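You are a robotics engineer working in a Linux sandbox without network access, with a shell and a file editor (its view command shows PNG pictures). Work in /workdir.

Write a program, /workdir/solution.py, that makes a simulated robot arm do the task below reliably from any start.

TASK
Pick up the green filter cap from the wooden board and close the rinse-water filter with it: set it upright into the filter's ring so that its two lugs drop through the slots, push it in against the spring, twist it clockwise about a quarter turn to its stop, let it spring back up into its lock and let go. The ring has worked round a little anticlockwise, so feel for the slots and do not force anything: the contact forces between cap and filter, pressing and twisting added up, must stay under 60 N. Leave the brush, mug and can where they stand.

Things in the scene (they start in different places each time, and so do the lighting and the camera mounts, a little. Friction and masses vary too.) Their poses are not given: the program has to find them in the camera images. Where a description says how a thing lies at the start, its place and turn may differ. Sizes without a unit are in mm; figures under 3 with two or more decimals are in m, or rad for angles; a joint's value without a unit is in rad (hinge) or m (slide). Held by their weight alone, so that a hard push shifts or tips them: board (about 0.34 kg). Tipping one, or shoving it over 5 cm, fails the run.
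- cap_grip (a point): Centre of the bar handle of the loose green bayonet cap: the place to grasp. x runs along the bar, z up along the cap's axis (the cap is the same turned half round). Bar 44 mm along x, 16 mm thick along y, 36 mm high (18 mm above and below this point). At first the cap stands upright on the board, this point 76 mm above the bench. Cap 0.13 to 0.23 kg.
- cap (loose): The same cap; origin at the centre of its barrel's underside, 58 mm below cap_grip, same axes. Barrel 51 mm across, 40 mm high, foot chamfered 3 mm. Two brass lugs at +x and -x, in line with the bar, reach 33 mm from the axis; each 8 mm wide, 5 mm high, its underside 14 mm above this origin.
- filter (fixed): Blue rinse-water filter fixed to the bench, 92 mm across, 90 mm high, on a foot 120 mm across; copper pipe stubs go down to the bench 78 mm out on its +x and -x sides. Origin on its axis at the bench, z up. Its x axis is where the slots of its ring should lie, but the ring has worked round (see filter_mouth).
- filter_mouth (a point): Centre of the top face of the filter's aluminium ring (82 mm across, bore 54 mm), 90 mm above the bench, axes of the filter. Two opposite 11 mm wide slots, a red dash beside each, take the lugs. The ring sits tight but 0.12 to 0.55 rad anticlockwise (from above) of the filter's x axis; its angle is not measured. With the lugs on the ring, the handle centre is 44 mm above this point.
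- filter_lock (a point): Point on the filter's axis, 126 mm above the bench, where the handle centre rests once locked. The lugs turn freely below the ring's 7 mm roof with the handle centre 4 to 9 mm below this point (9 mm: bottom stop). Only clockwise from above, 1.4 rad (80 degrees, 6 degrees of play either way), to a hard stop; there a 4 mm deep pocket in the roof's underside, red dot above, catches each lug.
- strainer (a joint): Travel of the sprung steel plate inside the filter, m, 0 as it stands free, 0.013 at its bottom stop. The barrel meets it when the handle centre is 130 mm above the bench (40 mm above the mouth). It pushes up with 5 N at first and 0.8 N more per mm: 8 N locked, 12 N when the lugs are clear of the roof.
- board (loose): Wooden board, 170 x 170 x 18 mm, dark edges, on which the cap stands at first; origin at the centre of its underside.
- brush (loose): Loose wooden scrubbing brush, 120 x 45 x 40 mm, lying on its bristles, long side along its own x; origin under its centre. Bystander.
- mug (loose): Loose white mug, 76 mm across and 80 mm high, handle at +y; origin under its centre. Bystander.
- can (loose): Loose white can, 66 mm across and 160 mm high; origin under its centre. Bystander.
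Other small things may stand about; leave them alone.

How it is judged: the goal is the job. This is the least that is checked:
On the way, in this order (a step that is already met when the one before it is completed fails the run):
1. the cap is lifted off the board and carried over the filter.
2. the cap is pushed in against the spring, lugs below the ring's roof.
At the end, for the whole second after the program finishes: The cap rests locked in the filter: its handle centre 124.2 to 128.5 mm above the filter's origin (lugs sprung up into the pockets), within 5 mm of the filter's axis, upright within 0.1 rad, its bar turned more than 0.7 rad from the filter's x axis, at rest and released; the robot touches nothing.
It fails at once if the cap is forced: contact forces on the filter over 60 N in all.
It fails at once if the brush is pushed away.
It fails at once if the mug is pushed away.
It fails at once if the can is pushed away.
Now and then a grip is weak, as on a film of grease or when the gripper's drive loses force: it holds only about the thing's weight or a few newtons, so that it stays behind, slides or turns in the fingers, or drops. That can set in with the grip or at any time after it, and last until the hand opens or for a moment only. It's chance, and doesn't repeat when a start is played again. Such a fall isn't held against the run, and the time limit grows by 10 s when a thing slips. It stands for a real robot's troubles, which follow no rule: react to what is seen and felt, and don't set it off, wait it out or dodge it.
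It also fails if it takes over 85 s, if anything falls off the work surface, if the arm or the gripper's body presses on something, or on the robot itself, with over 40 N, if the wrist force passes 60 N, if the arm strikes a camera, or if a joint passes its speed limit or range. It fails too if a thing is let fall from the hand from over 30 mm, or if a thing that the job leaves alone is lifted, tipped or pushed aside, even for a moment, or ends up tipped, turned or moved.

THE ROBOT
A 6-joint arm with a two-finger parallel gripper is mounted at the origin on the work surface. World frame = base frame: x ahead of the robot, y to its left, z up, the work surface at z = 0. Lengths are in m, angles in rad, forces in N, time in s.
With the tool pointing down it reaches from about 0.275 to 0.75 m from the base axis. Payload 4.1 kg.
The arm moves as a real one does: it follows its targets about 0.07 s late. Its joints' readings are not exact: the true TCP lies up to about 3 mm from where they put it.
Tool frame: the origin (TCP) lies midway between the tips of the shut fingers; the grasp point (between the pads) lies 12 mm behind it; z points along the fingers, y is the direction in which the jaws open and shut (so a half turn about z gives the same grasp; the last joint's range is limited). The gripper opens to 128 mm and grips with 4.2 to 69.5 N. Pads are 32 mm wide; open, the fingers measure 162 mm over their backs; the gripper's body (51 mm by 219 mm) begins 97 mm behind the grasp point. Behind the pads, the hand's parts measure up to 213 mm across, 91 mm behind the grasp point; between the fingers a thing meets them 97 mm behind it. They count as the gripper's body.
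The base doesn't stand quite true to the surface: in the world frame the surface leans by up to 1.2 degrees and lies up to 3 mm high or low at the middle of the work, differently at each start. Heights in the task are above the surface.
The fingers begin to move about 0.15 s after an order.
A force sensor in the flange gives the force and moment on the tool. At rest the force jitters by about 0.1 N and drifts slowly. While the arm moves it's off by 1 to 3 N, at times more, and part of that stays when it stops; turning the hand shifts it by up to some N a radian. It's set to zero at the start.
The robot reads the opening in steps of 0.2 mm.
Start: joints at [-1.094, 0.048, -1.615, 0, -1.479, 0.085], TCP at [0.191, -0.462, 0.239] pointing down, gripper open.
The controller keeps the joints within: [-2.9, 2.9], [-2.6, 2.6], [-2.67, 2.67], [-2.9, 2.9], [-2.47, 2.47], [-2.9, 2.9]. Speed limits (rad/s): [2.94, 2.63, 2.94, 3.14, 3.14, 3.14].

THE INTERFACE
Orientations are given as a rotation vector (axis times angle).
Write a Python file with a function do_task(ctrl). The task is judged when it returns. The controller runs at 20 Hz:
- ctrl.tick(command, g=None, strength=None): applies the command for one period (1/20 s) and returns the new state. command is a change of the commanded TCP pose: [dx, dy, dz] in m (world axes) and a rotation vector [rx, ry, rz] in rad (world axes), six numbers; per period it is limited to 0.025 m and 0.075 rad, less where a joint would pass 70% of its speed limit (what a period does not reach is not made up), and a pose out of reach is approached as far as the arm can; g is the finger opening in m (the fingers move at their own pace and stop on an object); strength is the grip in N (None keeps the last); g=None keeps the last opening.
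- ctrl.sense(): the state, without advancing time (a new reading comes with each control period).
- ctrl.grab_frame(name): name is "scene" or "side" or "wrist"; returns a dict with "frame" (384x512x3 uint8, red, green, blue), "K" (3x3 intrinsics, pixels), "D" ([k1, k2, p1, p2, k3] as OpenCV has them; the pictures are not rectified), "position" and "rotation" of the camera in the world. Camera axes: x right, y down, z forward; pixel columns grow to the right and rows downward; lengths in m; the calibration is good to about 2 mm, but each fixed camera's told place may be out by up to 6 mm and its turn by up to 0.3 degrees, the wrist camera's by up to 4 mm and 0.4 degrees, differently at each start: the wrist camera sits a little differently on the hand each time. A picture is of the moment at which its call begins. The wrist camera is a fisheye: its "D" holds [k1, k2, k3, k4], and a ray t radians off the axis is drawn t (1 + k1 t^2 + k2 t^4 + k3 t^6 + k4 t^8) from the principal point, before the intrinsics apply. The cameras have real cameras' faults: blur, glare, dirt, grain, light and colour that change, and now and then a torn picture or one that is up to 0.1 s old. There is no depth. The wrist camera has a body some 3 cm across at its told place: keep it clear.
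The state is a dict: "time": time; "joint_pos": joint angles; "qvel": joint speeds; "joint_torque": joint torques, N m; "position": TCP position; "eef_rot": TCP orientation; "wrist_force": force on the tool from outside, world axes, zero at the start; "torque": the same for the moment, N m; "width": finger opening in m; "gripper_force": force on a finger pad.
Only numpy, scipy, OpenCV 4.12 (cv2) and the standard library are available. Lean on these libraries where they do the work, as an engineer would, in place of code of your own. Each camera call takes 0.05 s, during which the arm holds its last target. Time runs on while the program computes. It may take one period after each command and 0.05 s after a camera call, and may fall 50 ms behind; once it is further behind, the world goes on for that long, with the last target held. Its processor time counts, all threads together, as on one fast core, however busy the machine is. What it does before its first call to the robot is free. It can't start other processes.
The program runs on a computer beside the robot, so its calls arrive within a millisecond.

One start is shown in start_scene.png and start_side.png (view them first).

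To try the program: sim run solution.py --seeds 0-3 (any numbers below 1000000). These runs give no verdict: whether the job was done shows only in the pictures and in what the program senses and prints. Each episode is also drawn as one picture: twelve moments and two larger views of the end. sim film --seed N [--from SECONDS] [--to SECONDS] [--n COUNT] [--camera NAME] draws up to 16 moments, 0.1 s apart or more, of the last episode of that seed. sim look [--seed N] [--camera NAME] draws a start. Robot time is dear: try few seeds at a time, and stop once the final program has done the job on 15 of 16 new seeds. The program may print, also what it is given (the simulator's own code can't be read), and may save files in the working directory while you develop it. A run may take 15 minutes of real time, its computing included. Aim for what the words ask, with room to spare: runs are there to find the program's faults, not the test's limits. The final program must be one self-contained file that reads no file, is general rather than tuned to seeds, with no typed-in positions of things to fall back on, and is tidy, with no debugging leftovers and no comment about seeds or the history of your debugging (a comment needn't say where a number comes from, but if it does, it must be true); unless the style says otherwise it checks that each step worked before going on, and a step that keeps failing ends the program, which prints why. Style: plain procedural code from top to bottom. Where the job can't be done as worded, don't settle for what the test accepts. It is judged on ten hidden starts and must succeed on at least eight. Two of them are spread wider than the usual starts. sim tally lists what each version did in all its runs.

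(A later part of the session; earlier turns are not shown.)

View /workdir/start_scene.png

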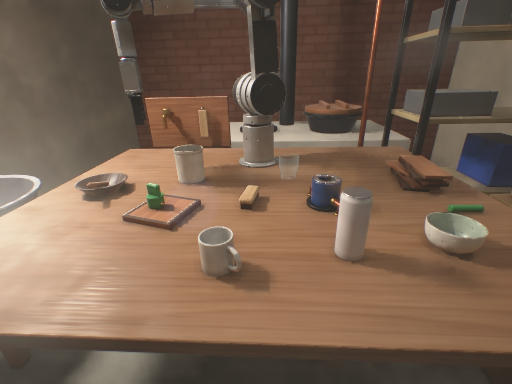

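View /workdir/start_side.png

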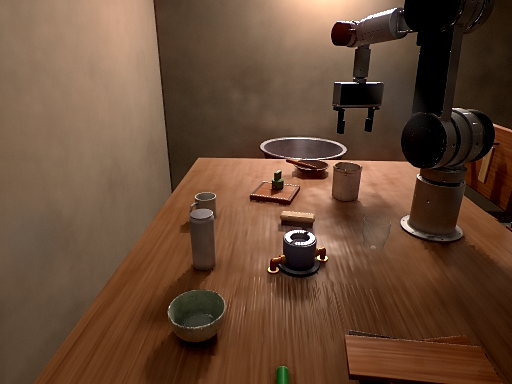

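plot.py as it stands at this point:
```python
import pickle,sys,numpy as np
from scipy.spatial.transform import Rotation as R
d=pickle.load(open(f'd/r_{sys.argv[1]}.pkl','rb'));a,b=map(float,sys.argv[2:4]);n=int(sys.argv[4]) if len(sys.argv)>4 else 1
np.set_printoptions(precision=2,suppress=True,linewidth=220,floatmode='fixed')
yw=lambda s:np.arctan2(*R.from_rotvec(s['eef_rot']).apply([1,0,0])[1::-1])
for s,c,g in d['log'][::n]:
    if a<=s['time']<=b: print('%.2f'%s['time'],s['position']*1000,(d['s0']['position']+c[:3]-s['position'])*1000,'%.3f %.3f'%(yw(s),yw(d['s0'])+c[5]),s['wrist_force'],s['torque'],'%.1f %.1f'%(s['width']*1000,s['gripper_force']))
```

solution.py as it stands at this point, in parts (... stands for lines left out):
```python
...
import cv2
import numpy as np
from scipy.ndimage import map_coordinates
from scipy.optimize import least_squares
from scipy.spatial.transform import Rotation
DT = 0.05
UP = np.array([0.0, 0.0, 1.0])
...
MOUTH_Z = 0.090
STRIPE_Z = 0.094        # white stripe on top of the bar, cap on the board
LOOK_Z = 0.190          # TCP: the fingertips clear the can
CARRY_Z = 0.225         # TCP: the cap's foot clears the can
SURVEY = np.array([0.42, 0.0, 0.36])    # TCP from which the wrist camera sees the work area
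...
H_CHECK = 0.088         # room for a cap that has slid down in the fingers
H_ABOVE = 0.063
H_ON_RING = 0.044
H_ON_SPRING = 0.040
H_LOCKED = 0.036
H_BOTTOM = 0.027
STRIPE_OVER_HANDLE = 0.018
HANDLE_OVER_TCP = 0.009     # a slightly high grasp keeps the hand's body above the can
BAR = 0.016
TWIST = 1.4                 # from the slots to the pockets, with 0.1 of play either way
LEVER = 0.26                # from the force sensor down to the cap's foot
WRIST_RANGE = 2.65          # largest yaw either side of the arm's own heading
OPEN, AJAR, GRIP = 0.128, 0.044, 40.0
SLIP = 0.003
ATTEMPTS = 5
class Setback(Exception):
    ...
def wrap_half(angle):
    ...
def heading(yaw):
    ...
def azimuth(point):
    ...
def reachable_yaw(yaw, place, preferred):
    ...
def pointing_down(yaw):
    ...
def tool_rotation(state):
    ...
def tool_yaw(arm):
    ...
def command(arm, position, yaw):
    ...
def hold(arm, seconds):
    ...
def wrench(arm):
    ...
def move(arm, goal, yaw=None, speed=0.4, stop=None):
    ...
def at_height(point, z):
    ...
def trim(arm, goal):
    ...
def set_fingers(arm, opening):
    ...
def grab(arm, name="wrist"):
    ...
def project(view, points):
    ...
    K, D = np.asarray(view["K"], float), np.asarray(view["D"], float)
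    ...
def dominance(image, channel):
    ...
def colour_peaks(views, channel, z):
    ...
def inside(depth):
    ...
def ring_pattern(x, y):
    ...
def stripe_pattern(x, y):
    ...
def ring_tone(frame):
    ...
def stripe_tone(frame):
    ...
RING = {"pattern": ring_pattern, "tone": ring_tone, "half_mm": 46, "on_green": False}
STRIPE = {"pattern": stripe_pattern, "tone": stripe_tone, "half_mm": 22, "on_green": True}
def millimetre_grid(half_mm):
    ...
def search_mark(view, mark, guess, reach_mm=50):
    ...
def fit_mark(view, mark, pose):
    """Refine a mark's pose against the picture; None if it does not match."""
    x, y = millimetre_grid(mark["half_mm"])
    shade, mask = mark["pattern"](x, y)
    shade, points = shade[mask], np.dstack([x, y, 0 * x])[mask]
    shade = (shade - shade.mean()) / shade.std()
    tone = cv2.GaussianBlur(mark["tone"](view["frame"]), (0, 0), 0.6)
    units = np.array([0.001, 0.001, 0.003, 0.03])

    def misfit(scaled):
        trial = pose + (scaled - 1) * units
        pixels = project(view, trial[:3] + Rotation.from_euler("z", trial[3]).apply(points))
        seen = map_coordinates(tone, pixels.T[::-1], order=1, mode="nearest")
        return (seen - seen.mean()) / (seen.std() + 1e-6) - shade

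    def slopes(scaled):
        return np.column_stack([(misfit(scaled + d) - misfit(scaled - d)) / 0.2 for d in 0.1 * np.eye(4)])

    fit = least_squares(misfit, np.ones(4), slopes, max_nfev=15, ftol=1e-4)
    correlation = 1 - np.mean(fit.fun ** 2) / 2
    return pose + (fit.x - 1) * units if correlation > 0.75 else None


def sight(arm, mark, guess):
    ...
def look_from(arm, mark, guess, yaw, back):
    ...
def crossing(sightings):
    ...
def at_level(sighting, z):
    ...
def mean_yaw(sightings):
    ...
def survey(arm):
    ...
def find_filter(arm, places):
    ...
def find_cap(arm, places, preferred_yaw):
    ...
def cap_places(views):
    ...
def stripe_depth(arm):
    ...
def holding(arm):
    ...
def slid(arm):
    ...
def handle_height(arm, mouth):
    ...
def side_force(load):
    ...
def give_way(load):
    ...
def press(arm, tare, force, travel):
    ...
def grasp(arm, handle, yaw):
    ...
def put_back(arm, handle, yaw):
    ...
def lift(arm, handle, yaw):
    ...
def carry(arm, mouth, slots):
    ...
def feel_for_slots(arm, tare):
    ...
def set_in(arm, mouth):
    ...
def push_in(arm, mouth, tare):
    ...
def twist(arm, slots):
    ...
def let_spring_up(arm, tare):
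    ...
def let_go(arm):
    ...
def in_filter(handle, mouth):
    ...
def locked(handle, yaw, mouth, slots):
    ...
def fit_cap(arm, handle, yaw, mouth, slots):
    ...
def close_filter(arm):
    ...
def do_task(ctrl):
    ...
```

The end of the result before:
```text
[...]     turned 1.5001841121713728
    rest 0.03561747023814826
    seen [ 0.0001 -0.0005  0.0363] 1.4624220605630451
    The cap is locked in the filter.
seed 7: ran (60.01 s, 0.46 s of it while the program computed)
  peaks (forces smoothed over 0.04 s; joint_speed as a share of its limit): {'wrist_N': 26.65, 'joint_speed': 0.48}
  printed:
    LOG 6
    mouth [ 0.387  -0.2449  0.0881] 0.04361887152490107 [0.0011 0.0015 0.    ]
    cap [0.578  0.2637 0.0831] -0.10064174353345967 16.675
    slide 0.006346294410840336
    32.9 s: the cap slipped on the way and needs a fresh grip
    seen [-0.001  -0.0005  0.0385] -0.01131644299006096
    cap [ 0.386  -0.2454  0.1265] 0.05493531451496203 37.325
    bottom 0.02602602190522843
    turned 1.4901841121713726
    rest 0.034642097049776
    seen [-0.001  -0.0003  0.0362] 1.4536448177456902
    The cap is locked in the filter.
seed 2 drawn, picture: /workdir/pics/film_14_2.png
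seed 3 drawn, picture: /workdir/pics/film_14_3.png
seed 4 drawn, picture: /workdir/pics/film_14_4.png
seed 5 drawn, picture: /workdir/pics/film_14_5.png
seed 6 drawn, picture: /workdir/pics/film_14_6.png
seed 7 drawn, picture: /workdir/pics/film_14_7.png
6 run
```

```bash
cd /workdir; cat > fr2.py <<'E'
import pickle,sys,numpy as np,cv2,solution as S
rows=[]
for k in sys.argv[1:]:
    d=pickle.load(open(f'd/r_{k}.pkl','rb'));im=[];last=-1
    for f in d['fr']:
        t=f['s']['time']
        if f['s']['width']<.02 and t-last>.7 and len(im)<4:
            i=cv2.resize(f['frame'][150:310,200:360,::-1],(400,400),interpolation=2);cv2.putText(i,'%.2f'%t,(5,375),0,.6,(0,255,255),1);im.append(i);last=t
    while len(im)<4: im.append(np.zeros((400,400,3),np.uint8))
    rows.append(np.hstack(im))
cv2.imwrite('m.png',np.vstack(rows))
E
python3 fr2.py 1 4 6; python3 plot.py 4 19 28 3;  python3 plot.py 6 20 29 4
```

View /workdir/m.png

```text
19.11 [578.20  61.11  67.61] [ 0.13  0.31 -0.12] 1.168 1.169 [ 0.07 -6.31  0.49] [-0.40  0.01  0.24] 43.9 0.0
19.26 [578.29  61.13  67.68] [ 0.05  0.31 -0.19] 1.168 1.169 [-0.21 -6.40  0.38] [-0.38  0.03  0.24] 43.9 0.0
19.41 [578.40  61.14  67.76] [-0.06  0.29 -0.27] 1.168 1.169 [-0.16 -6.22  0.51] [-0.39  0.01  0.25] 43.9 0.0
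19.56 [578.41  61.15  67.76] [-0.07  0.29 -0.27] 1.168 1.169 [ 0.08 -6.28  0.43] [-0.39  0.02  0.24] 31.0 0.0
19.71 [578.45  61.20  67.81] [-0.12  0.24 -0.32] 1.168 1.169 [-0.06 -6.57  0.46] [-0.50  0.13  0.26] 15.9 40.0
20.01 [578.45  61.33  67.82] [-0.12  0.11 -0.27] 1.169 1.169 [-0.22 -7.09  0.63] [-0.54  0.04  0.27] 15.9 40.0
20.16 [578.20  61.47  67.99] [ 0.13 -0.03  2.02] 1.168 1.169 [ 0.04 -6.19 -1.86] [-0.35  0.01  0.24] 15.9 40.0
20.31 [577.63  61.39  71.88] [0.70 0.04 3.45] 1.168 1.169 [-0.65 -5.97 -2.48] [-0.38  0.03  0.24] 15.9 40.0
20.46 [578.92  61.64  78.67] [-0.59 -0.20  0.39] 1.168 1.169 [ 0.16 -6.31 -2.26] [-0.39 -0.05  0.27] 15.9 40.0
20.77 [578.91  61.63  80.48] [-0.58 -0.20 -0.91] 1.168 1.169 [ 0.30 -6.54 -1.42] [-0.40 -0.01  0.27] 15.9 15.9
20.92 [577.62  61.40  80.29] [0.71 0.04 3.35] 1.168 1.169 [ 0.18 -6.48 -2.28] [-0.41 -0.01  0.26] 15.9 40.0
21.07 [575.95  61.09  87.46] [ 2.38  0.34 10.19] 1.168 1.169 [ 0.33 -6.03 -2.79] [-0.37 -0.03  0.25] 15.9 40.0
21.22 [577.40  61.38 109.46] [ 0.94  0.06 12.40] 1.168 1.169 [ 1.36 -6.64 -2.30] [-0.39 -0.05  0.26] 15.9 40.0
21.37 [578.54  61.59 139.85] [-0.20 -0.15 12.39] 1.168 1.169 [ 1.18 -5.03 -1.59] [-0.38 -0.01  0.24] 15.9 40.0
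21.52 [579.06  61.67 172.04] [-0.73 -0.23 10.58] 1.168 1.169 [ 0.09 -6.66 -2.65] [-0.39 -0.04  0.26] 15.9 40.0
21.67 [579.77  61.80 200.69] [-1.44 -0.36  6.15] 1.169 1.169 [-0.33 -6.03 -1.59] [-0.38 -0.00  0.25] 15.9 40.0
21.82 [580.06  61.84 219.45] [-1.73 -0.41  1.40] 1.169 1.169 [ 0.65 -5.99 -1.38] [-0.37 -0.02  0.25] 15.9 40.0
21.97 [579.00  61.67 225.41] [-0.67 -0.23 -0.49] 1.169 1.169 [ 0.12 -6.46 -1.87] [-0.39 -0.01  0.24] 15.9 40.0
22.12 [578.13  61.51 225.16] [ 0.04 -0.53 -0.16] 1.168 1.167 [ 0.17 -5.99 -2.26] [-0.37 -0.02  0.25] 15.9 40.0
22.27 [576.88  59.63 224.04] [-0.74 -4.45  0.96] 1.163 1.153 [ 0.40 -4.82 -1.66] [-0.26 -0.04  0.24] 15.9 40.0
22.42 [573.12  48.44 223.67] [-2.64 -9.42  1.33] 1.135 1.112 [ 0.53 -4.68 -1.41] [-0.24 -0.03  0.25] 15.9 40.0
22.57 [565.11  24.99 224.66] [ -4.45 -14.05   0.34] 1.077 1.042 [ 0.29 -6.02 -2.07] [-0.28 -0.02  0.25] 15.9 40.0
22.72 [552.82  -9.65 225.42] [ -5.76 -18.27  -0.42] 0.990 0.945 [-0.78 -4.42 -1.13] [-0.27  0.01  0.23] 15.9 40.0
22.87 [537.18 -53.40 225.70] [ -6.39 -21.03  -0.70] 0.882 0.829 [-0.99 -5.85 -2.26] [-0.31  0.01  0.25] 15.9 40.0
23.02 [ 519.68 -102.51  226.04] [ -6.29 -21.66  -1.04] 0.759 0.705 [-0.49 -5.03 -2.61] [-0.31  0.09  0.21] 15.9 40.0
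23.17 [ 502.09 -152.31  226.30] [ -5.54 -19.97  -1.30] 0.634 0.584 [-2.97 -4.58 -2.17] [-0.33  0.11  0.19] 15.9 40.0
23.32 [ 485.89 -197.86  226.22] [ -3.98 -16.26  -1.22] 0.520 0.480 [-2.68 -4.31 -3.17] [-0.35  0.11  0.18] 15.9 40.0
23.47 [ 473.01 -234.97  226.11] [ -2.27 -11.06  -1.11] 0.428 0.400 [-1.65 -4.50 -1.59] [-0.34  0.16  0.18] 15.9 40.0
23.62 [ 464.35 -260.81  225.82] [-0.64 -5.33 -0.82] 0.364 0.350 [-3.51 -5.30 -2.51] [-0.38  0.16  0.16] 15.9 40.0
23.77 [ 460.44 -273.66  225.44] [ 0.16 -1.36 -0.44] 0.332 0.328 [-1.71 -4.94 -2.69] [-0.36  0.10  0.17] 15.9 40.0
23.92 [ 459.93 -276.53  225.14] [ 0.16  0.04 -0.14] 0.324 0.324 [-1.55 -4.35 -2.11] [-0.28  0.09  0.18] 15.9 40.0
24.07 [ 459.98 -276.38  225.09] [ 0.11 -0.11 -1.98] 0.324 0.324 [-1.97 -4.48 -1.98] [-0.26  0.12  0.19] 15.9 40.0
24.22 [ 461.15 -276.90  220.88] [-1.07  0.41 -7.25] 0.325 0.324 [-2.32 -4.19 -0.85] [-0.25  0.12  0.17] 15.9 40.0
24.37 [ 460.44 -276.55  205.86] [-0.35  0.06 -8.64] 0.325 0.324 [-2.25 -4.40 -1.48] [-0.25  0.12  0.18] 15.9 40.0
24.52 [ 459.29 -275.86  186.09] [ 0.80 -0.63 -6.42] 0.325 0.324 [-2.07 -4.80 -3.10] [-0.26  0.12  0.20] 15.9 40.0
24.67 [ 459.02 -275.69  170.31] [ 1.07 -0.81 -2.86] 0.324 0.324 [-1.57 -4.54 -2.32] [-0.27  0.13  0.19] 15.9 40.0
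24.82 [ 459.44 -275.94  163.30] [ 0.65 -0.55  0.14] 0.324 0.324 [-1.19 -4.36 -2.53] [-0.26  0.08  0.16] 15.9 40.0
25.12 [ 460.23 -276.61  163.60] [-0.14  0.12 -0.68] 0.324 0.324 [-1.41 -4.06 -1.84] [-0.25  0.09  0.17] 15.9 40.0
25.27 [ 461.25 -277.13  162.87] [-1.16  0.63 -4.13] 0.324 0.324 [-1.61 -4.23 -1.45] [-0.27  0.10  0.19] 15.9 40.0
25.42 [ 460.81 -276.92  156.27] [-0.72  0.43 -4.79] 0.324 0.324 [-2.15 -3.91 -1.14] [-0.25  0.14  0.19] 15.9 40.0
25.57 [ 459.45 -276.24  147.31] [ 0.64 -0.25 -1.43] 0.324 0.324 [-1.62 -3.89 -1.99] [-0.24  0.15  0.20] 15.9 40.0
25.72 [ 459.35 -276.20  143.75] [ 0.74 -0.30  0.82] 0.324 0.324 [-1.50 -3.98 -1.74] [-0.23  0.11  0.18] 15.9 40.0
25.87 [ 459.68 -276.37  144.00] [ 0.41 -0.12  0.57] 0.324 0.324 [-1.92 -4.05 -1.57] [-0.23  0.15  0.18] 15.9 40.0
26.02 [ 460.02 -276.53  144.58] [ 0.14  0.03 -0.00] 0.324 0.324 [-1.77 -3.96 -1.82] [-0.24  0.12  0.17] 15.9 40.0
26.17 [ 460.17 -276.60  144.77] [-0.01  0.13 -0.20] 0.324 0.324 [-1.91 -4.05 -1.95] [-0.27  0.11  0.17] 15.9 40.0
26.32 [ 460.20 -276.55  144.78] [-0.08  0.13 -0.21] 0.324 0.324 [-1.72 -4.08 -2.14] [-0.25  0.12  0.18] 15.9 40.0
26.47 [ 460.23 -276.56  144.89] [-0.11  0.14 -0.32] 0.324 0.324 [-1.67 -4.01 -1.94] [-0.26  0.11  0.16] 15.9 40.0
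26.62 [ 460.70 -276.77  144.80] [-0.58  0.35 -1.58] 0.324 0.324 [-1.60 -4.04 -1.89] [-0.24  0.10  0.18] 15.9 40.0
26.77 [ 460.58 -276.73  143.57] [-0.46  0.30 -1.70] 0.324 0.324 [-1.63 -3.75 -1.95] [-0.22  0.12  0.16] 15.9 40.0
26.92 [ 460.19 -276.51  141.56] [-0.07  0.08 -1.04] 0.324 0.324 [-1.89 -3.38 -1.77] [-0.21  0.14  0.16] 15.9 40.0
27.07 [ 460.11 -276.49  139.93] [ 0.01  0.07 -0.75] 0.324 0.324 [-1.27 -4.43 -2.23] [-0.25  0.09  0.18] 15.9 40.0
27.22 [ 460.14 -276.50  138.61] [-0.02  0.08 -0.79] 0.324 0.324 [-1.64 -3.91 -1.75] [-0.25  0.11  0.17] 15.9 40.0
27.37 [ 460.13 -276.50  137.30] [-0.01  0.08 -0.83] 0.324 0.324 [-1.96 -4.15 -1.99] [-0.25  0.13  0.17] 15.9 40.0
27.52 [ 460.11 -276.50  135.90] [ 0.01  0.07 -0.77] 0.324 0.324 [-1.80 -4.16 -1.63] [-0.25  0.13  0.18] 15.9 40.0
27.67 [ 460.10 -276.49  134.53] [ 0.02  0.06 -0.75] 0.324 0.324 [-2.11 -4.31 -1.44] [-0.24  0.14  0.18] 15.9 40.0
27.82 [ 460.10 -276.49  133.17] [ 0.02  0.07 -0.75] 0.324 0.324 [-2.03 -4.27 -2.16] [-0.26  0.13  0.18] 15.9 40.0
27.97 [ 460.11 -276.49  131.84] [ 0.01  0.06 -0.77] 0.324 0.324 [-1.69 -4.17 -1.57] [-0.26  0.12  0.17] 15.9 40.0
20.02 [578.29 263.41  74.63] [-0.42  0.93 -0.55] -0.101 -0.101 [-2.83  1.78  0.17] [0.05 0.07 0.05] 43.9 0.0
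20.23 [578.21 263.74  74.68] [-0.34  0.59 -0.59] -0.101 -0.101 [-2.41  2.04  0.25] [0.04 0.05 0.03] 43.9 0.0
20.43 [578.20 263.84  74.71] [-0.33  0.50 -0.63] -0.101 -0.101 [-2.54  0.92  2.46] [-0.11  0.16  0.05] 15.9 39.8
20.77 [578.21 263.85  74.73] [-0.33  0.48 -0.58] -0.101 -0.101 [-2.88  1.33  0.74] [-0.03  0.16  0.04] 15.9 39.8
20.98 [577.69 263.59  75.72] [0.18 0.74 2.53] -0.101 -0.101 [-2.41  1.57 -1.77] [0.03 0.05 0.04] 15.9 39.8
21.18 [578.30 263.92  83.67] [-0.42  0.41  1.17] -0.101 -0.101 [-2.64  1.30 -1.44] [0.04 0.07 0.04] 15.9 39.8
21.48 [578.76 264.25  87.76] [-0.88  0.09 -1.60] -0.101 -0.101 [-2.82  1.40 -1.75] [0.04 0.05 0.02] 15.9 39.8
21.68 [576.90 263.25  88.22] [0.98 1.09 5.11] -0.101 -0.101 [-2.33  1.53 -2.74] [0.03 0.06 0.04] 15.9 39.8
21.88 [576.72 263.21 106.48] [ 1.15  1.13 11.45] -0.101 -0.101 [-2.36  1.45 -2.73] [0.04 0.05 0.04] 15.9 40.0
22.07 [578.38 264.08 144.32] [-0.51  0.26 11.22] -0.101 -0.101 [-2.92  1.61 -1.98] [0.05 0.05 0.04] 15.9 40.0
22.27 [578.99 264.39 184.89] [-1.12 -0.06  8.27] -0.101 -0.101 [-2.91  0.71 -1.97] [0.04 0.07 0.05] 15.9 40.0
22.48 [579.62 264.74 215.58] [-1.75 -0.40  2.17] -0.101 -0.101 [-2.59  0.81 -0.38] [0.03 0.05 0.04] 15.9 40.0
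22.68 [578.64 264.21 225.82] [-0.77  0.12 -0.89] -0.101 -0.101 [-2.21  1.97 -1.44] [0.04 0.06 0.04] 15.9 40.0
22.88 [577.72 263.72 225.24] [-0.20 -0.33 -0.24] -0.101 -0.100 [-2.10  1.87 -1.67] [0.04 0.03 0.03] 15.9 40.0
23.07 [575.34 258.73 223.67] [-1.44 -5.00  1.33] -0.097 -0.098 [-2.55  2.83 -1.93] [0.13 0.02 0.04] 15.9 40.0
23.27 [568.16 238.52 224.63] [ -3.77 -10.18   0.37] -0.092 -0.090 [-2.25  2.19 -1.78] [0.12 0.02 0.03] 15.9 40.0
23.48 [554.03 201.24 225.09] [ -5.82 -16.03  -0.09] -0.081 -0.078 [-2.03  2.73 -2.16] [0.12 0.02 0.03] 15.9 40.0
23.68 [533.25 147.05 225.19] [ -7.14 -20.81  -0.19] -0.066 -0.062 [-1.92  1.52 -0.73] [0.10 0.03 0.03] 15.9 40.0
23.88 [507.71  80.00 225.65] [ -7.84 -23.76  -0.65] -0.047 -0.042 [-1.88  2.12 -1.13] [0.06 0.05 0.03] 15.9 40.0
24.07 [479.74   6.23 226.08] [ -7.80 -24.51  -1.08] -0.026 -0.021 [-1.04  0.45 -2.61] [0.05 0.05 0.03] 15.9 40.0
24.27 [452.70 -67.43 226.44] [ -7.68 -22.65  -1.44] -0.007 -0.000 [-1.53  2.49 -0.71] [0.00 0.06 0.04] 15.9 40.0
24.48 [ 427.88 -133.96  226.45] [ -6.20 -18.38  -1.45] 0.010 0.017 [-3.67  0.26 -1.09] [-0.02  0.09  0.02] 15.9 40.0
24.68 [ 407.61 -187.01  226.07] [ -3.69 -12.73  -1.07] 0.024 0.031 [-3.68  0.65 -1.54] [-0.05  0.10  0.04] 15.9 40.0
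24.88 [ 393.94 -222.81  225.81] [-1.20 -6.74 -0.81] 0.033 0.039 [-3.50  0.97 -1.55] [-0.05  0.09  0.04] 15.9 40.0
25.07 [ 387.66 -240.73  225.63] [ 0.15 -1.96 -0.63] 0.040 0.043 [-4.19  0.49 -1.62] [-0.02  0.10  0.04] 15.9 40.0
25.27 [ 387.09 -244.85  225.47] [-0.09 -0.02 -0.47] 0.044 0.044 [-3.03  1.76 -1.66] [0.03 0.07 0.05] 15.9 40.0
25.48 [ 388.00 -245.27  225.07] [-1.00  0.40 -3.92] 0.044 0.044 [-2.91  1.72 -0.28] [0.06 0.06 0.04] 15.9 40.0
25.68 [ 388.25 -245.40  212.81] [-1.25  0.53 -8.35] 0.044 0.044 [-2.54  1.79 -0.42] [0.04 0.06 0.05] 15.9 40.0
25.88 [ 386.54 -244.66  188.75] [ 0.46 -0.21 -6.37] 0.044 0.044 [-2.96  2.26 -2.64] [0.05 0.07 0.04] 15.9 40.0
26.07 [ 386.20 -244.71  170.82] [ 0.80 -0.16 -1.99] 0.044 0.044 [-3.33  1.31 -2.28] [0.04 0.06 0.04] 15.9 40.0
26.38 [ 387.20 -245.27  167.35] [-0.20  0.40 -0.36] 0.044 0.044 [-3.55  1.90 -1.44] [0.05 0.09 0.04] 15.9 40.0
26.57 [ 388.42 -245.91  166.82] [-1.42  1.04 -4.36] 0.044 0.044 [-2.41  1.89 -1.50] [0.06 0.06 0.05] 15.9 40.0
26.77 [ 387.45 -245.43  157.10] [-0.45  0.56 -4.11] 0.044 0.044 [-2.98  1.71 -1.50] [0.06 0.07 0.04] 15.9 40.0
26.98 [ 386.35 -244.85  148.39] [ 0.65 -0.02  0.06] 0.044 0.044 [-3.23  0.96 -2.49] [0.03 0.08 0.05] 15.9 40.0
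27.18 [ 386.81 -245.10  148.24] [0.19 0.23 0.16] 0.044 0.044 [-3.24  1.51 -1.58] [0.05 0.06 0.04] 15.9 40.0
27.38 [ 387.17 -245.27  148.86] [-0.20  0.55 -0.47] 0.044 0.044 [-2.96  1.15 -1.97] [0.04 0.07 0.05] 15.9 40.0
27.57 [ 387.28 -245.33  149.19] [-0.44  0.87 -0.80] 0.043 0.044 [-3.11  1.11 -2.08] [0.03 0.07 0.03] 15.9 40.0
27.77 [ 387.11 -245.23  149.21] [-0.31  0.83 -0.81] 0.043 0.044 [-3.08  1.05 -1.83] [0.02 0.07 0.03] 15.9 40.0
27.98 [ 387.22 -245.17  148.34] [-0.42  0.78 -1.75] 0.043 0.044 [-2.69  0.76 -1.52] [0.02 0.06 0.04] 15.9 40.0
28.18 [ 387.03 -244.88  146.14] [-0.24  0.49 -1.35] 0.044 0.044 [-3.18  1.20 -1.12] [0.06 0.07 0.03] 15.9 40.0
28.38 [ 387.02 -244.84  144.09] [-0.22  0.45 -1.10] 0.044 0.044 [-2.73  1.46 -1.50] [0.05 0.07 0.04] 15.9 40.0
28.57 [ 387.03 -244.82  142.32] [-0.23  0.43 -1.13] 0.044 0.044 [-3.20  1.88 -1.08] [0.04 0.06 0.04] 15.9 40.0
28.77 [ 387.02 -244.82  140.50] [-0.22  0.43 -1.11] 0.044 0.044 [-3.02  1.95 -1.82] [0.04 0.08 0.06] 15.9 40.0
28.98 [ 387.03 -244.83  138.71] [-0.23  0.43 -1.11] 0.044 0.044 [-3.20  1.45 -1.45] [0.04 0.07 0.05] 15.9 40.0
```

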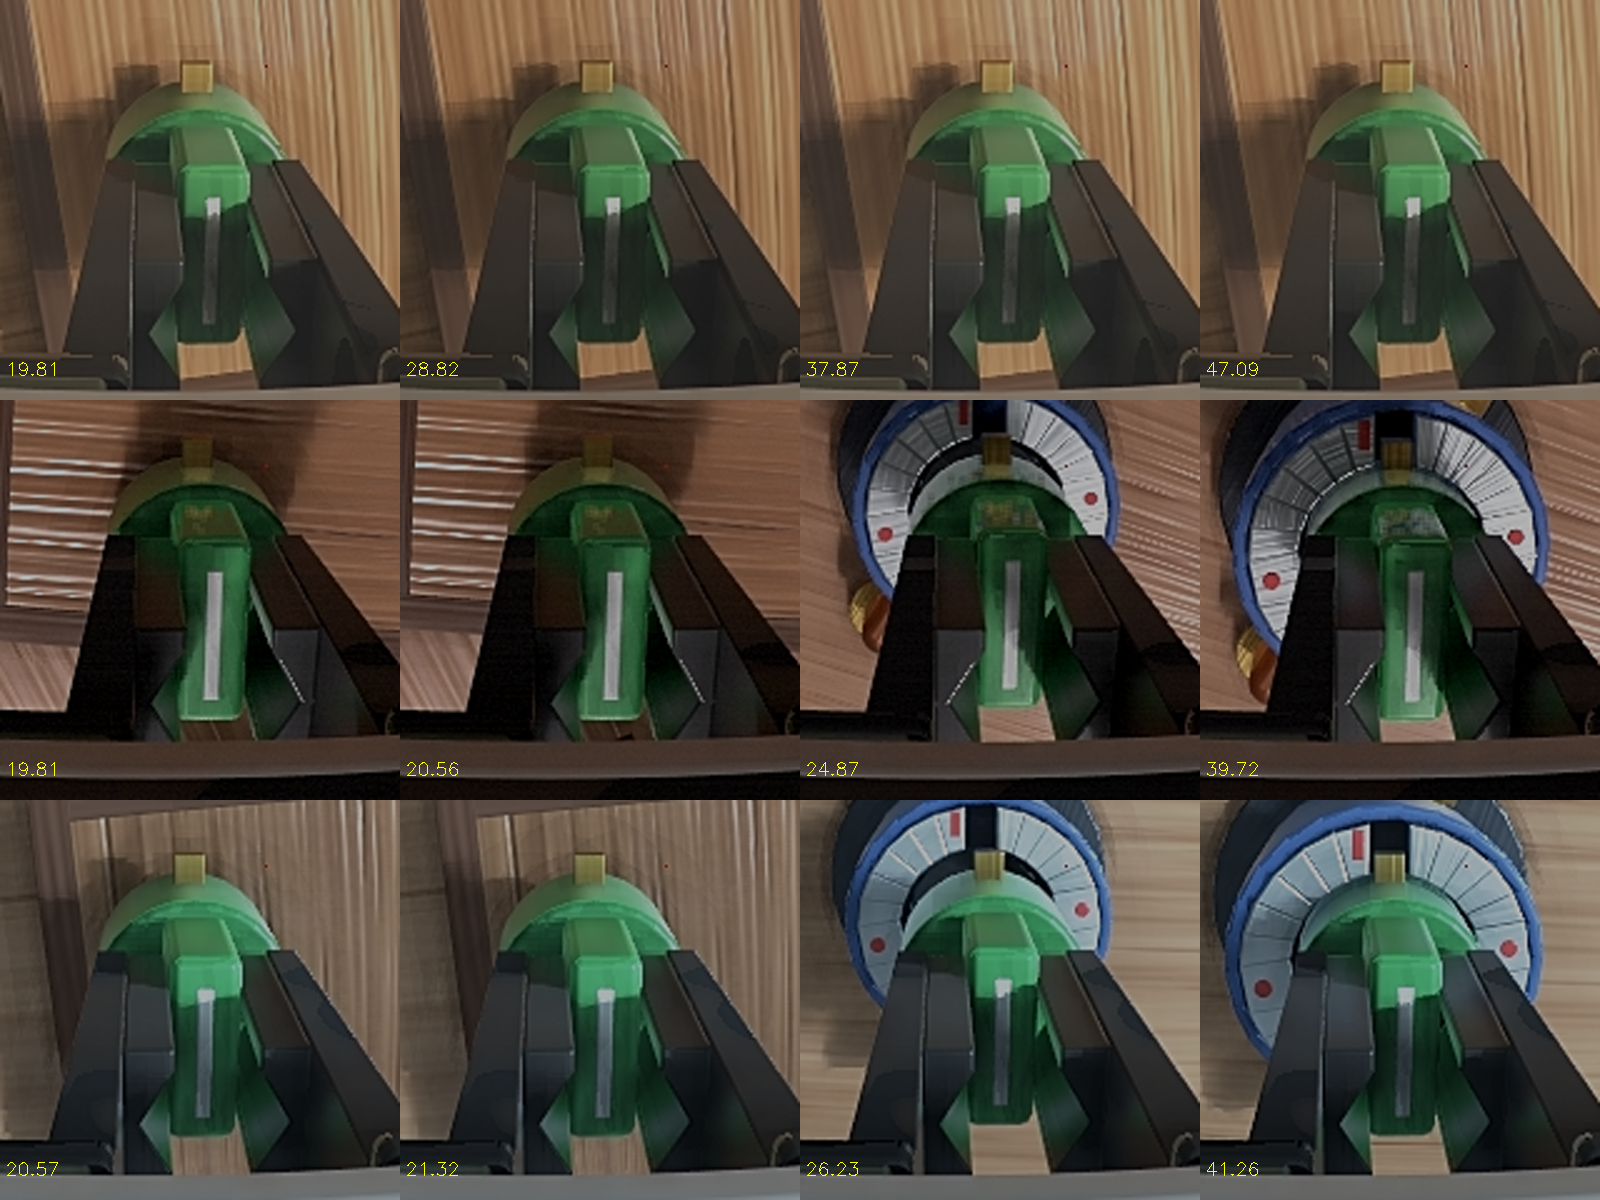

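```bash
cd /workdir; cat > t2.py <<'E'
import pickle,numpy as np,cv2,solution as S,glob
from scipy.spatial.transform import Rotation as R
np.set_printoptions(precision=2,suppress=True,linewidth=200)
src=open('solution.py').read().replace('return pose + (fit.x - 1) * units if correlation > 0.75 else None','return pose + (fit.x - 1) * units, correlation')
ns={};exec(src,ns)
def mk(k,eps,cap):
  def tone(frame):
    im=cv2.GaussianBlur(frame.astype(np.float32),(0,0),.5)
    veil=np.percentile(im[::4,::4].reshape(-1,3),3,axis=0).astype(np.float32)
    r,g,b=cv2.split(np.maximum(im-k*veil,0))
    ratio=(r+b+eps)/(2*g+eps)
    return np.minimum(ratio/np.median(ratio[:256:4,::4]),cap)
  return tone
modes=[mk(0,2,1.05),mk(.8,4,1.05),mk(1,6,1.05),mk(.9,4,.95)]
def run(f,guess):
    out=[]
    for t in modes:
        m=dict(S.STRIPE,tone=t)
        p=S.search_mark(f,m,guess)
        if p is None: out.append('nosearch'.ljust(20)); continue
        q,c=ns['fit_mark'](f,m,p)
        out.append('%s %.2f'%(S.project(f,q[None,:3])[0],c))
    return ' | '.join(out)
for k in range(7):
  d=pickle.load(open(f'd/r_{k}.pkl','rb'));last=-1
  for f in d['fr']:
    t=f['s']['time']
    if f['s']['width']<.02 and t-last>.6: last=t;print(k,round(t,2),run(f,f['s']['position']+[0,0,.027]))
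E
python3 t2.py; cat > tw.py <<'E'
import pickle,sys,numpy as np
for k in sys.argv[1:]:
    d=pickle.load(open(f'd/r_{k}.pkl','rb'));L=[s for s,_,_ in d['log']]
    T=np.array([s['torque'] for s in L]);F=np.array([s['wrist_force'] for s in L]);t=np.array([s['time'] for s in L])
    dz=T[8:,2]-T[:-8,2];i=dz.argmax()+8
    print(k,'t %.1f dMz %.2f dFz %.1f side %.1f  maxFz %.1f'%(t[i],dz.max(),F[i,2],np.linalg.norm(T[i-3:i+3,:2]-T[-1,:2],axis=1).max()/.26,F[:,2].max()))
E
python3 tw.py 2 3 4 5 6; python3 plot.py 3 27 41 3
```

```text
0 17.81 [277.57 251.6 ] 0.92 | [277.62 251.5 ] 0.91 | [277.63 251.49] 0.91 | [277.63 251.49] 0.91
0 18.51 [277.55 251.59] 0.92 | [277.59 251.53] 0.91 | [277.59 251.52] 0.91 | [277.6  251.52] 0.91
0 22.71 [277.49 251.76] 0.91 | [277.5  251.71] 0.89 | [277.51 251.69] 0.89 | [277.5  251.68] 0.89
1 19.81 [284.21 254.42] 0.72 | [284.2  253.73] 0.92 | nosearch             | [284.67 253.81] 0.76
1 28.82 [284.2  254.38] 0.72 | [284.21 253.51] 0.91 | nosearch             | [284.42 254.01] 0.75
1 37.87 [284.14 254.01] 0.70 | [284.09 253.52] 0.91 | nosearch             | [284.25 253.93] 0.71
1 47.09 [284.23 254.37] 0.72 | [284.19 253.69] 0.92 | nosearch             | [284.7  253.81] 0.79
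1 56.23 [284.15 254.02] 0.70 | [284.11 253.5 ] 0.91 | nosearch             | [284.12 253.98] 0.69
2 19.93 [283.07 248.25] 0.87 | nosearch             | nosearch             | nosearch            
2 20.7 [283.09 248.21] 0.86 | nosearch             | nosearch             | nosearch            
2 25.3 [283.15 248.57] 0.90 | [283.12 248.43] 0.88 | [283.17 248.32] 0.89 | [283.14 248.29] 0.88
3 19.43 [283.07 249.19] 0.95 | [282.96 248.97] 0.91 | [282.99 248.95] 0.91 | [282.95 248.94] 0.91
3 20.19 [283.07 249.19] 0.95 | [282.97 248.93] 0.91 | [282.99 248.91] 0.91 | [282.97 248.89] 0.91
3 24.29 [283.   249.29] 0.94 | [282.92 249.04] 0.91 | [282.91 249.01] 0.91 | [282.9 249. ] 0.91
4 19.81 [284.73 243.74] 0.94 | [284.75 243.72] 0.93 | [284.75 243.72] 0.93 | [284.75 243.72] 0.93
4 20.56 [284.73 243.73] 0.94 | [284.75 243.72] 0.93 | [284.75 243.72] 0.93 | [284.76 243.71] 0.93
4 24.87 [284.15 239.59] 0.86 | [284.1  239.54] 0.85 | [284.1  239.54] 0.85 | [284.09 239.53] 0.84
4 39.72 [285.2  244.29] 0.85 | [285.14 244.27] 0.84 | [285.13 244.27] 0.84 | [285.12 244.27] 0.83
5 18.98 [285.13 249.15] 0.89 | [285.08 249.56] 0.62 | nosearch             | nosearch            
5 19.73 [285.04 249.12] 0.92 | [285.25 250.06] 0.62 | nosearch             | nosearch            
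5 24.07 [285.23 249.06] 0.89 | [285.04 248.82] 0.87 | [285.1  249.07] 0.87 | [285.03 248.94] 0.86
6 20.57 [281.26 250.65] 0.96 | [281.24 250.59] 0.89 | [281.25 250.71] 0.88 | [281.25 250.59] 0.88
6 21.32 [281.25 250.59] 0.95 | [281.22 250.55] 0.89 | [281.25 250.65] 0.89 | [281.23 250.59] 0.88
6 26.23 [280.16 246.29] 0.95 | [280.41 246.52] 0.88 | [280.56 246.47] 0.76 | [280.48 246.57] 0.82
6 41.26 [281.18 250.02] 0.94 | [281.35 250.12] 0.88 | [281.53 250.64] 0.77 | [281.53 250.66] 0.83
2 t 39.6 dMz 0.17 dFz 8.5 side 3.6  maxFz 23.5
3 t 38.0 dMz 0.22 dFz 10.3 side 2.2  maxFz 19.8
4 t 50.7 dMz 0.17 dFz 11.1 side 2.4  maxFz 25.6
5 t 37.7 dMz 0.17 dFz 11.3 side 1.5  maxFz 22.0
6 t 52.7 dMz 0.22 dFz 10.8 side 2.6  maxFz 27.1
27.09 [517.32 -97.61 134.06] [-0.19  0.45 -1.29] 0.460 0.460 [-2.57 -0.52 -1.90] [-0.04  0.09  0.00] 15.9 40.0
27.24 [517.18 -97.60 132.68] [-0.05  0.44 -1.25] 0.460 0.460 [-2.98 -0.95 -2.21] [-0.15  0.20  0.00] 15.9 40.0
27.39 [517.20 -97.60 131.32] [-0.07  0.44 -1.25] 0.460 0.460 [-3.45 -0.90 -2.17] [-0.17  0.27 -0.00] 15.9 40.0
27.54 [517.24 -97.62 129.99] [-0.11  0.45 -1.27] 0.460 0.460 [-3.95 -1.09 -2.84] [-0.19  0.33 -0.01] 15.9 40.0
27.69 [517.24 -97.62 128.64] [-0.14  0.44 -1.27] 0.460 0.460 [-3.59 -1.50 -2.42] [-0.17  0.32  0.01] 15.9 40.0
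27.84 [517.28 -97.66 127.32] [-0.19  0.48 -1.30] 0.460 0.460 [-3.62 -1.48 -2.30] [-0.14  0.32 -0.01] 15.9 40.0
27.99 [517.32 -97.67 125.99] [-0.22  0.48 -1.32] 0.460 0.460 [-3.44 -1.57 -1.94] [-0.13  0.28  0.01] 15.9 40.0
28.14 [517.34 -97.66 124.63] [-0.25  0.48 -1.31] 0.460 0.460 [-3.13 -1.12 -2.41] [-0.11  0.24  0.00] 15.9 40.0
28.29 [517.36 -97.67 123.29] [-0.27  0.49 -1.32] 0.460 0.460 [-2.89 -1.03 -1.96] [-0.09  0.20 -0.01] 15.9 40.0
28.44 [517.38 -97.66 121.95] [-0.29  0.48 -1.33] 0.460 0.460 [-2.32 -0.62 -2.31] [-0.05  0.15 -0.00] 15.9 40.0
28.59 [517.40 -97.66 120.61] [-0.31  0.48 -1.34] 0.460 0.460 [-2.34 -0.30 -2.42] [-0.03  0.08 -0.01] 15.9 40.0
28.74 [517.45 -97.68 119.67] [-0.35  0.50 -1.33] 0.460 0.460 [-3.40  0.45  2.96] [ 0.14  0.33 -0.02] 15.9 40.0
28.89 [517.47 -97.68 119.07] [-0.40  0.50 -1.34] 0.460 0.460 [-3.30  0.88  3.46] [ 0.15  0.36 -0.00] 15.9 40.0
29.04 [517.47 -97.67 118.37] [-0.42  0.50 -1.24] 0.460 0.460 [-2.98  0.79  4.37] [0.18 0.25 0.01] 15.9 40.0
29.19 [517.48 -97.66 117.70] [-0.43  0.50 -1.17] 0.460 0.460 [-3.05  1.35  4.56] [0.23 0.21 0.01] 15.9 40.0
29.34 [517.50 -97.67 117.10] [-0.45  0.50 -1.18] 0.460 0.460 [-3.07  1.01  5.33] [ 0.28  0.18 -0.00] 15.9 40.0
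29.49 [517.51 -97.67 116.54] [-0.46  0.52 -1.22] 0.460 0.460 [-2.98  1.65  5.77] [ 0.33  0.22 -0.01] 15.9 40.0
29.64 [517.51 -97.68 115.98] [-0.48  0.56 -1.26] 0.460 0.460 [-2.86  1.83  5.99] [0.37 0.21 0.01] 15.9 40.0
29.79 [517.51 -97.65 115.50] [-0.51  0.58 -1.17] 0.460 0.460 [-2.68  1.85  6.52] [0.38 0.16 0.01] 15.9 40.0
29.94 [517.53 -97.64 115.17] [-0.54  0.58 -1.50] 0.460 0.460 [-2.85  1.14  7.31] [0.20 0.25 0.00] 15.9 40.0
30.09 [517.55 -97.62 114.20] [-0.58  0.59 -1.87] 0.460 0.460 [-3.23  1.10  8.30] [ 0.27  0.34 -0.02] 15.9 40.0
30.24 [517.58 -97.62 112.80] [-0.64  0.61 -1.83] 0.460 0.460 [-3.19  1.45  9.19] [ 0.34  0.27 -0.00] 15.9 40.0
30.39 [517.62 -97.58 111.58] [-0.70  0.60 -1.93] 0.460 0.460 [-3.32  0.67  9.43] [ 0.17  0.35 -0.01] 15.9 40.0
30.54 [517.63 -97.58 110.38] [-0.74  0.62 -1.94] 0.460 0.460 [-3.46  0.63 10.10] [ 0.22  0.37 -0.03] 15.9 40.0
30.69 [517.65 -97.56 109.33] [-0.80  0.62 -1.96] 0.460 0.460 [-3.70  1.03 11.36] [ 0.19  0.40 -0.01] 15.9 40.0
30.84 [517.67 -97.55 108.45] [-0.88  0.64 -1.95] 0.460 0.460 [-3.75  1.14 12.28] [ 0.17  0.42 -0.01] 15.9 40.0
30.99 [517.69 -97.53 107.74] [-0.95  0.64 -1.96] 0.460 0.460 [-3.98  1.16 13.03] [ 0.17  0.42 -0.01] 15.9 40.0
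31.14 [517.69 -97.53 107.16] [-1.00  0.66 -2.01] 0.460 0.460 [-3.68  1.05 13.25] [ 0.16  0.42 -0.01] 15.9 40.0
31.29 [517.72 -97.54 107.02] [-1.15  0.74 -2.07] 0.460 0.460 [-4.63  1.90 19.53] [ 0.34  0.68 -0.00] 15.9 40.0
31.44 [517.72 -97.52 107.02] [-1.15  0.72 -1.17] 0.460 0.460 [-4.63  1.58 19.10] [ 0.29  0.70 -0.01] 15.9 40.0
31.59 [517.65 -97.51 107.11] [-1.08  0.71 -0.36] 0.460 0.460 [-2.26  0.85 12.68] [ 0.10  0.08 -0.02] 15.9 40.0
31.74 [517.62 -97.52 107.75] [-1.05  0.72 -0.10] 0.460 0.460 [-1.75  0.55 12.09] [ 0.06 -0.04 -0.02] 15.9 40.0
31.89 [517.61 -97.53 108.66] [-1.04  0.73 -0.11] 0.460 0.460 [-1.95  0.04 10.91] [-0.03 -0.02 -0.01] 15.9 40.0
32.04 [517.62 -97.53 109.17] [-1.05  0.73 -0.61] 0.460 0.460 [-2.23  0.25 10.60] [-0.03  0.05 -0.02] 15.9 40.0
32.19 [517.60 -97.51 109.15] [-1.03  0.71 -0.60] 0.456 0.450 [-2.12  0.38 10.54] [-0.10  0.01  0.04] 15.9 40.0
32.34 [517.62 -97.60 109.17] [-1.04  0.79 -0.62] 0.442 0.435 [-2.34 -0.21 10.13] [-0.13 -0.03  0.03] 15.9 40.0
32.49 [517.60 -97.60 109.16] [-1.03  0.80 -0.61] 0.427 0.420 [-2.65 -0.49 10.33] [-0.12  0.08  0.03] 15.9 40.0
32.64 [517.57 -97.62 109.17] [-1.00  0.82 -0.61] 0.412 0.405 [-2.78 -0.32 10.57] [-0.14  0.14  0.03] 15.9 40.0
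32.79 [517.55 -97.62 109.16] [-0.98  0.82 -0.61] 0.397 0.390 [-3.00 -0.04 11.04] [-0.11  0.15  0.04] 15.9 40.0
32.94 [517.55 -97.62 109.16] [-0.97  0.82 -0.61] 0.382 0.375 [-2.59 -0.33 10.77] [-0.10  0.17  0.04] 15.9 40.0
33.09 [517.51 -97.63 109.15] [-0.94  0.83 -0.60] 0.367 0.360 [-2.83  0.58 11.08] [-0.09  0.20  0.05] 15.9 40.0
33.24 [517.52 -97.62 109.18] [-0.94  0.82 -0.63] 0.348 0.336 [-2.76  0.88 10.85] [-0.01  0.21  0.05] 15.9 40.0
33.39 [517.48 -97.61 109.15] [-0.91  0.81 -0.60] 0.310 0.283 [-2.92  0.86 10.67] [0.23 0.26 0.05] 15.9 40.0
33.54 [517.44 -97.47 109.16] [-0.89  0.70 -0.60] 0.234 0.194 [-2.92  1.28 10.88] [0.34 0.36 0.06] 15.9 40.0
33.69 [517.42 -97.39 109.19] [-0.93  0.67 -0.64] 0.144 0.104 [-3.48  2.27  9.82] [0.22 0.49 0.05] 15.9 40.0
33.84 [517.45 -97.41 109.31] [-1.01  0.73 -0.76] 0.054 0.014 [-2.76  1.46 10.47] [0.15 0.40 0.04] 15.9 40.0
33.99 [517.31 -97.26 109.31] [-0.98  0.68 -0.75] -0.035 -0.076 [-3.32  2.58 10.77] [0.66 0.52 0.06] 15.9 40.0
34.14 [517.19 -97.01 109.31] [-0.97  0.60 -0.75] -0.125 -0.166 [-1.89  1.43 10.47] [0.48 0.36 0.06] 15.9 40.0
34.29 [517.09 -96.92 109.33] [-0.92  0.60 -0.78] -0.216 -0.256 [-1.97  1.04  9.92] [0.40 0.33 0.05] 15.9 40.0
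34.44 [517.05 -96.98 109.35] [-0.93  0.72 -0.80] -0.306 -0.346 [-2.42  0.24 10.86] [0.27 0.28 0.05] 15.9 40.0
34.59 [517.02 -97.03 109.37] [-0.91  0.79 -0.82] -0.396 -0.436 [-2.25  0.50 10.02] [0.29 0.33 0.02] 15.9 40.0
34.74 [516.98 -96.85 109.34] [-0.95  0.73 -0.79] -0.486 -0.526 [-2.21  1.61 10.62] [0.62 0.44 0.06] 15.9 40.0
34.89 [516.88 -96.66 109.34] [-0.93  0.67 -0.79] -0.576 -0.616 [-1.39  0.68 10.88] [0.34 0.31 0.03] 15.9 40.0
35.04 [516.85 -96.67 109.37] [-0.93  0.73 -0.81] -0.666 -0.706 [-2.27  0.79  9.77] [0.33 0.29 0.04] 15.9 40.0
35.19 [516.86 -96.65 109.38] [-0.97  0.76 -0.83] -0.756 -0.796 [-1.81  0.09 10.75] [0.33 0.28 0.03] 15.9 40.0
35.34 [516.87 -96.59 109.37] [-1.00  0.74 -0.82] -0.839 -0.866 [-1.45  0.96 11.40] [0.44 0.32 0.04] 15.9 40.0
35.49 [516.84 -96.50 109.37] [-1.03  0.74 -0.82] -0.888 -0.902 [-1.78  0.13 11.60] [0.40 0.28 0.03] 15.9 40.0
35.64 [516.80 -96.41 109.37] [-1.01  0.70 -0.82] -0.913 -0.921 [-0.98  0.04 10.40] [0.31 0.19 0.04] 15.9 40.0
35.79 [516.79 -96.39 109.38] [-1.01  0.71 -0.83] -0.927 -0.931 [-0.54 -0.26 11.05] [0.31 0.22 0.05] 15.9 40.0
35.94 [516.79 -96.38 109.39] [-1.03  0.72 -0.83] -0.934 -0.938 [-0.99  0.25 11.31] [0.37 0.21 0.04] 15.9 40.0
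36.09 [516.77 -96.38 109.39] [-1.03  0.76 -0.83] -0.942 -0.946 [-0.76  0.34 10.82] [0.31 0.19 0.03] 15.9 40.0
36.24 [516.75 -96.36 109.39] [-1.02  0.76 -0.83] -0.949 -0.953 [-1.20  0.24 10.38] [0.30 0.19 0.04] 15.9 40.0
36.39 [516.74 -96.34 109.40] [-1.01  0.76 -0.84] -0.957 -0.961 [-1.52  0.14 10.47] [0.30 0.20 0.05] 15.9 40.0
36.54 [516.74 -96.32 109.39] [-1.02  0.76 -0.84] -0.964 -0.968 [-1.20  0.19 10.57] [0.30 0.20 0.04] 15.9 40.0
36.69 [516.73 -96.31 109.39] [-1.03  0.77 -0.84] -0.972 -0.976 [-1.43  0.30 10.50] [0.30 0.21 0.03] 15.9 40.0
36.84 [516.71 -96.30 109.39] [-1.01  0.78 -0.84] -0.979 -0.983 [-1.59  0.07 10.65] [0.28 0.20 0.03] 15.9 40.0
36.99 [516.73 -96.27 109.40] [-1.03  0.76 -0.85] -0.987 -0.991 [-1.02 -0.23 10.70] [0.29 0.20 0.03] 15.9 40.0
37.14 [516.72 -96.26 109.39] [-1.04  0.77 -0.84] -0.994 -0.998 [-0.65 -0.09 10.63] [0.29 0.20 0.03] 15.9 40.0
37.29 [516.72 -96.26 109.40] [-1.04  0.78 -0.85] -1.002 -1.006 [-0.76  0.14 11.14] [0.28 0.21 0.03] 15.9 40.0
37.44 [516.72 -96.24 109.41] [-1.05  0.78 -0.86] -1.009 -1.013 [-0.81 -0.19 11.24] [0.28 0.20 0.03] 15.9 40.0
37.59 [516.71 -96.20 109.41] [-1.05  0.76 -0.86] -1.017 -1.021 [-0.60 -0.01 10.91] [0.30 0.21 0.06] 15.9 40.0
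37.74 [516.72 -96.20 109.42] [-1.07  0.78 -0.86] -1.024 -1.028 [-0.54 -0.11 10.50] [0.32 0.12 0.07] 15.9 40.0
37.89 [516.77 -96.14 109.43] [-1.11  0.74 -0.87] -1.031 -1.036 [0.91 0.60 9.97] [ 0.38 -0.28  0.19] 15.9 40.0
38.04 [516.92 -96.04 109.44] [-1.18  0.74 -0.89] -1.039 -1.043 [ 1.07  0.47 10.32] [ 0.38 -0.40  0.26] 15.9 40.0
38.19 [516.90 -96.04 109.43] [-1.16  0.73 -0.88] -1.012 -1.009 [ 0.34 -1.15 10.36] [ 0.16 -0.26 -0.04] 15.9 40.0
38.34 [516.91 -96.05 109.46] [-1.17  0.75 -0.31] -1.009 -1.009 [ 0.22 -1.20 10.37] [ 0.17 -0.25 -0.03] 15.9 40.0
38.49 [516.87 -96.05 109.98] [-1.12  0.75  0.07] -1.009 -1.009 [ 0.60 -1.38 10.01] [ 0.14 -0.31 -0.03] 15.9 40.0
38.64 [516.87 -96.05 110.94] [-1.10  0.76  0.01] -1.009 -1.009 [ 0.64 -1.20  9.46] [ 0.13 -0.27 -0.04] 15.9 40.0
38.79 [516.85 -96.04 111.76] [-1.08  0.75  0.09] -1.009 -1.009 [ 0.73 -0.95  8.50] [ 0.08 -0.31 -0.04] 15.9 40.0
38.94 [516.83 -96.04 112.59] [-1.04  0.76  0.16] -1.009 -1.009 [ 0.41 -0.71  7.64] [ 0.08 -0.34 -0.04] 15.9 40.0
39.09 [516.83 -96.04 113.44] [-1.01  0.77  0.21] -1.009 -1.009 [ 0.91 -0.64  7.55] [ 0.03 -0.36 -0.03] 15.9 40.0
39.24 [516.80 -96.03 114.25] [-0.94  0.76  0.31] -1.009 -1.009 [ 1.05 -0.74  6.86] [ 0.02 -0.37 -0.03] 15.9 40.0
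39.39 [516.79 -96.03 115.08] [-0.90  0.76  0.37] -1.009 -1.009 [ 1.20 -0.31  6.01] [-0.00 -0.39 -0.03] 15.9 40.0
39.54 [516.70 -96.03 115.76] [-0.75  0.75  0.59] -1.009 -1.009 [ 2.20 -1.16 -1.77] [-0.05 -0.53  0.00] 15.9 40.0
39.69 [515.95 -95.92 115.84] [0.00 0.65 0.51] -1.009 -1.009 [ 2.69 -0.87 -4.96] [ 0.18 -0.69  0.02] 15.9 40.0
39.84 [515.51 -95.87 116.48] [ 0.44  0.59 -0.13] -1.009 -1.009 [-0.46 -0.08 -0.38] [-0.00  0.01 -0.00] 38.0 0.0
39.99 [515.95 -95.85 117.04] [ 0.00  0.58 -0.69] -1.009 -1.009 [-0.59 -0.31 -0.06] [-0.01  0.00 -0.01] 43.8 0.0
40.14 [516.00 -95.85 117.10] [-0.05  0.57 -0.75] -1.009 -1.009 [-0.50 -0.12 -0.12] [ 0.00  0.02 -0.01] 43.9 0.0
40.29 [515.86 -95.83 117.26] [0.09 0.55 0.81] -1.009 -1.009 [-0.42 -0.20 -0.49] [ 0.00 -0.00 -0.00] 43.9 0.0
40.44 [515.04 -95.77 121.64] [0.91 0.49 5.37] -1.009 -1.009 [-0.02 -0.43 -1.71] [ 0.00 -0.00  0.00] 43.9 0.0
40.59 [515.52 -95.82 135.74] [0.43 0.54 7.70] -1.009 -1.009 [-1.34 -0.63 -1.07] [0.00 0.00 0.00] 43.9 0.0
40.74 [516.70 -95.94 156.29] [-0.75  0.66  6.62] -1.009 -1.009 [-0.87  0.54 -0.22] [ 0.00  0.01 -0.01] 43.9 0.0
40.89 [517.28 -95.96 175.48] [-1.33  0.68  3.87] -1.009 -1.009 [-0.73 -0.01 -0.10] [ 0.00  0.00 -0.00] 43.9 0.0
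```

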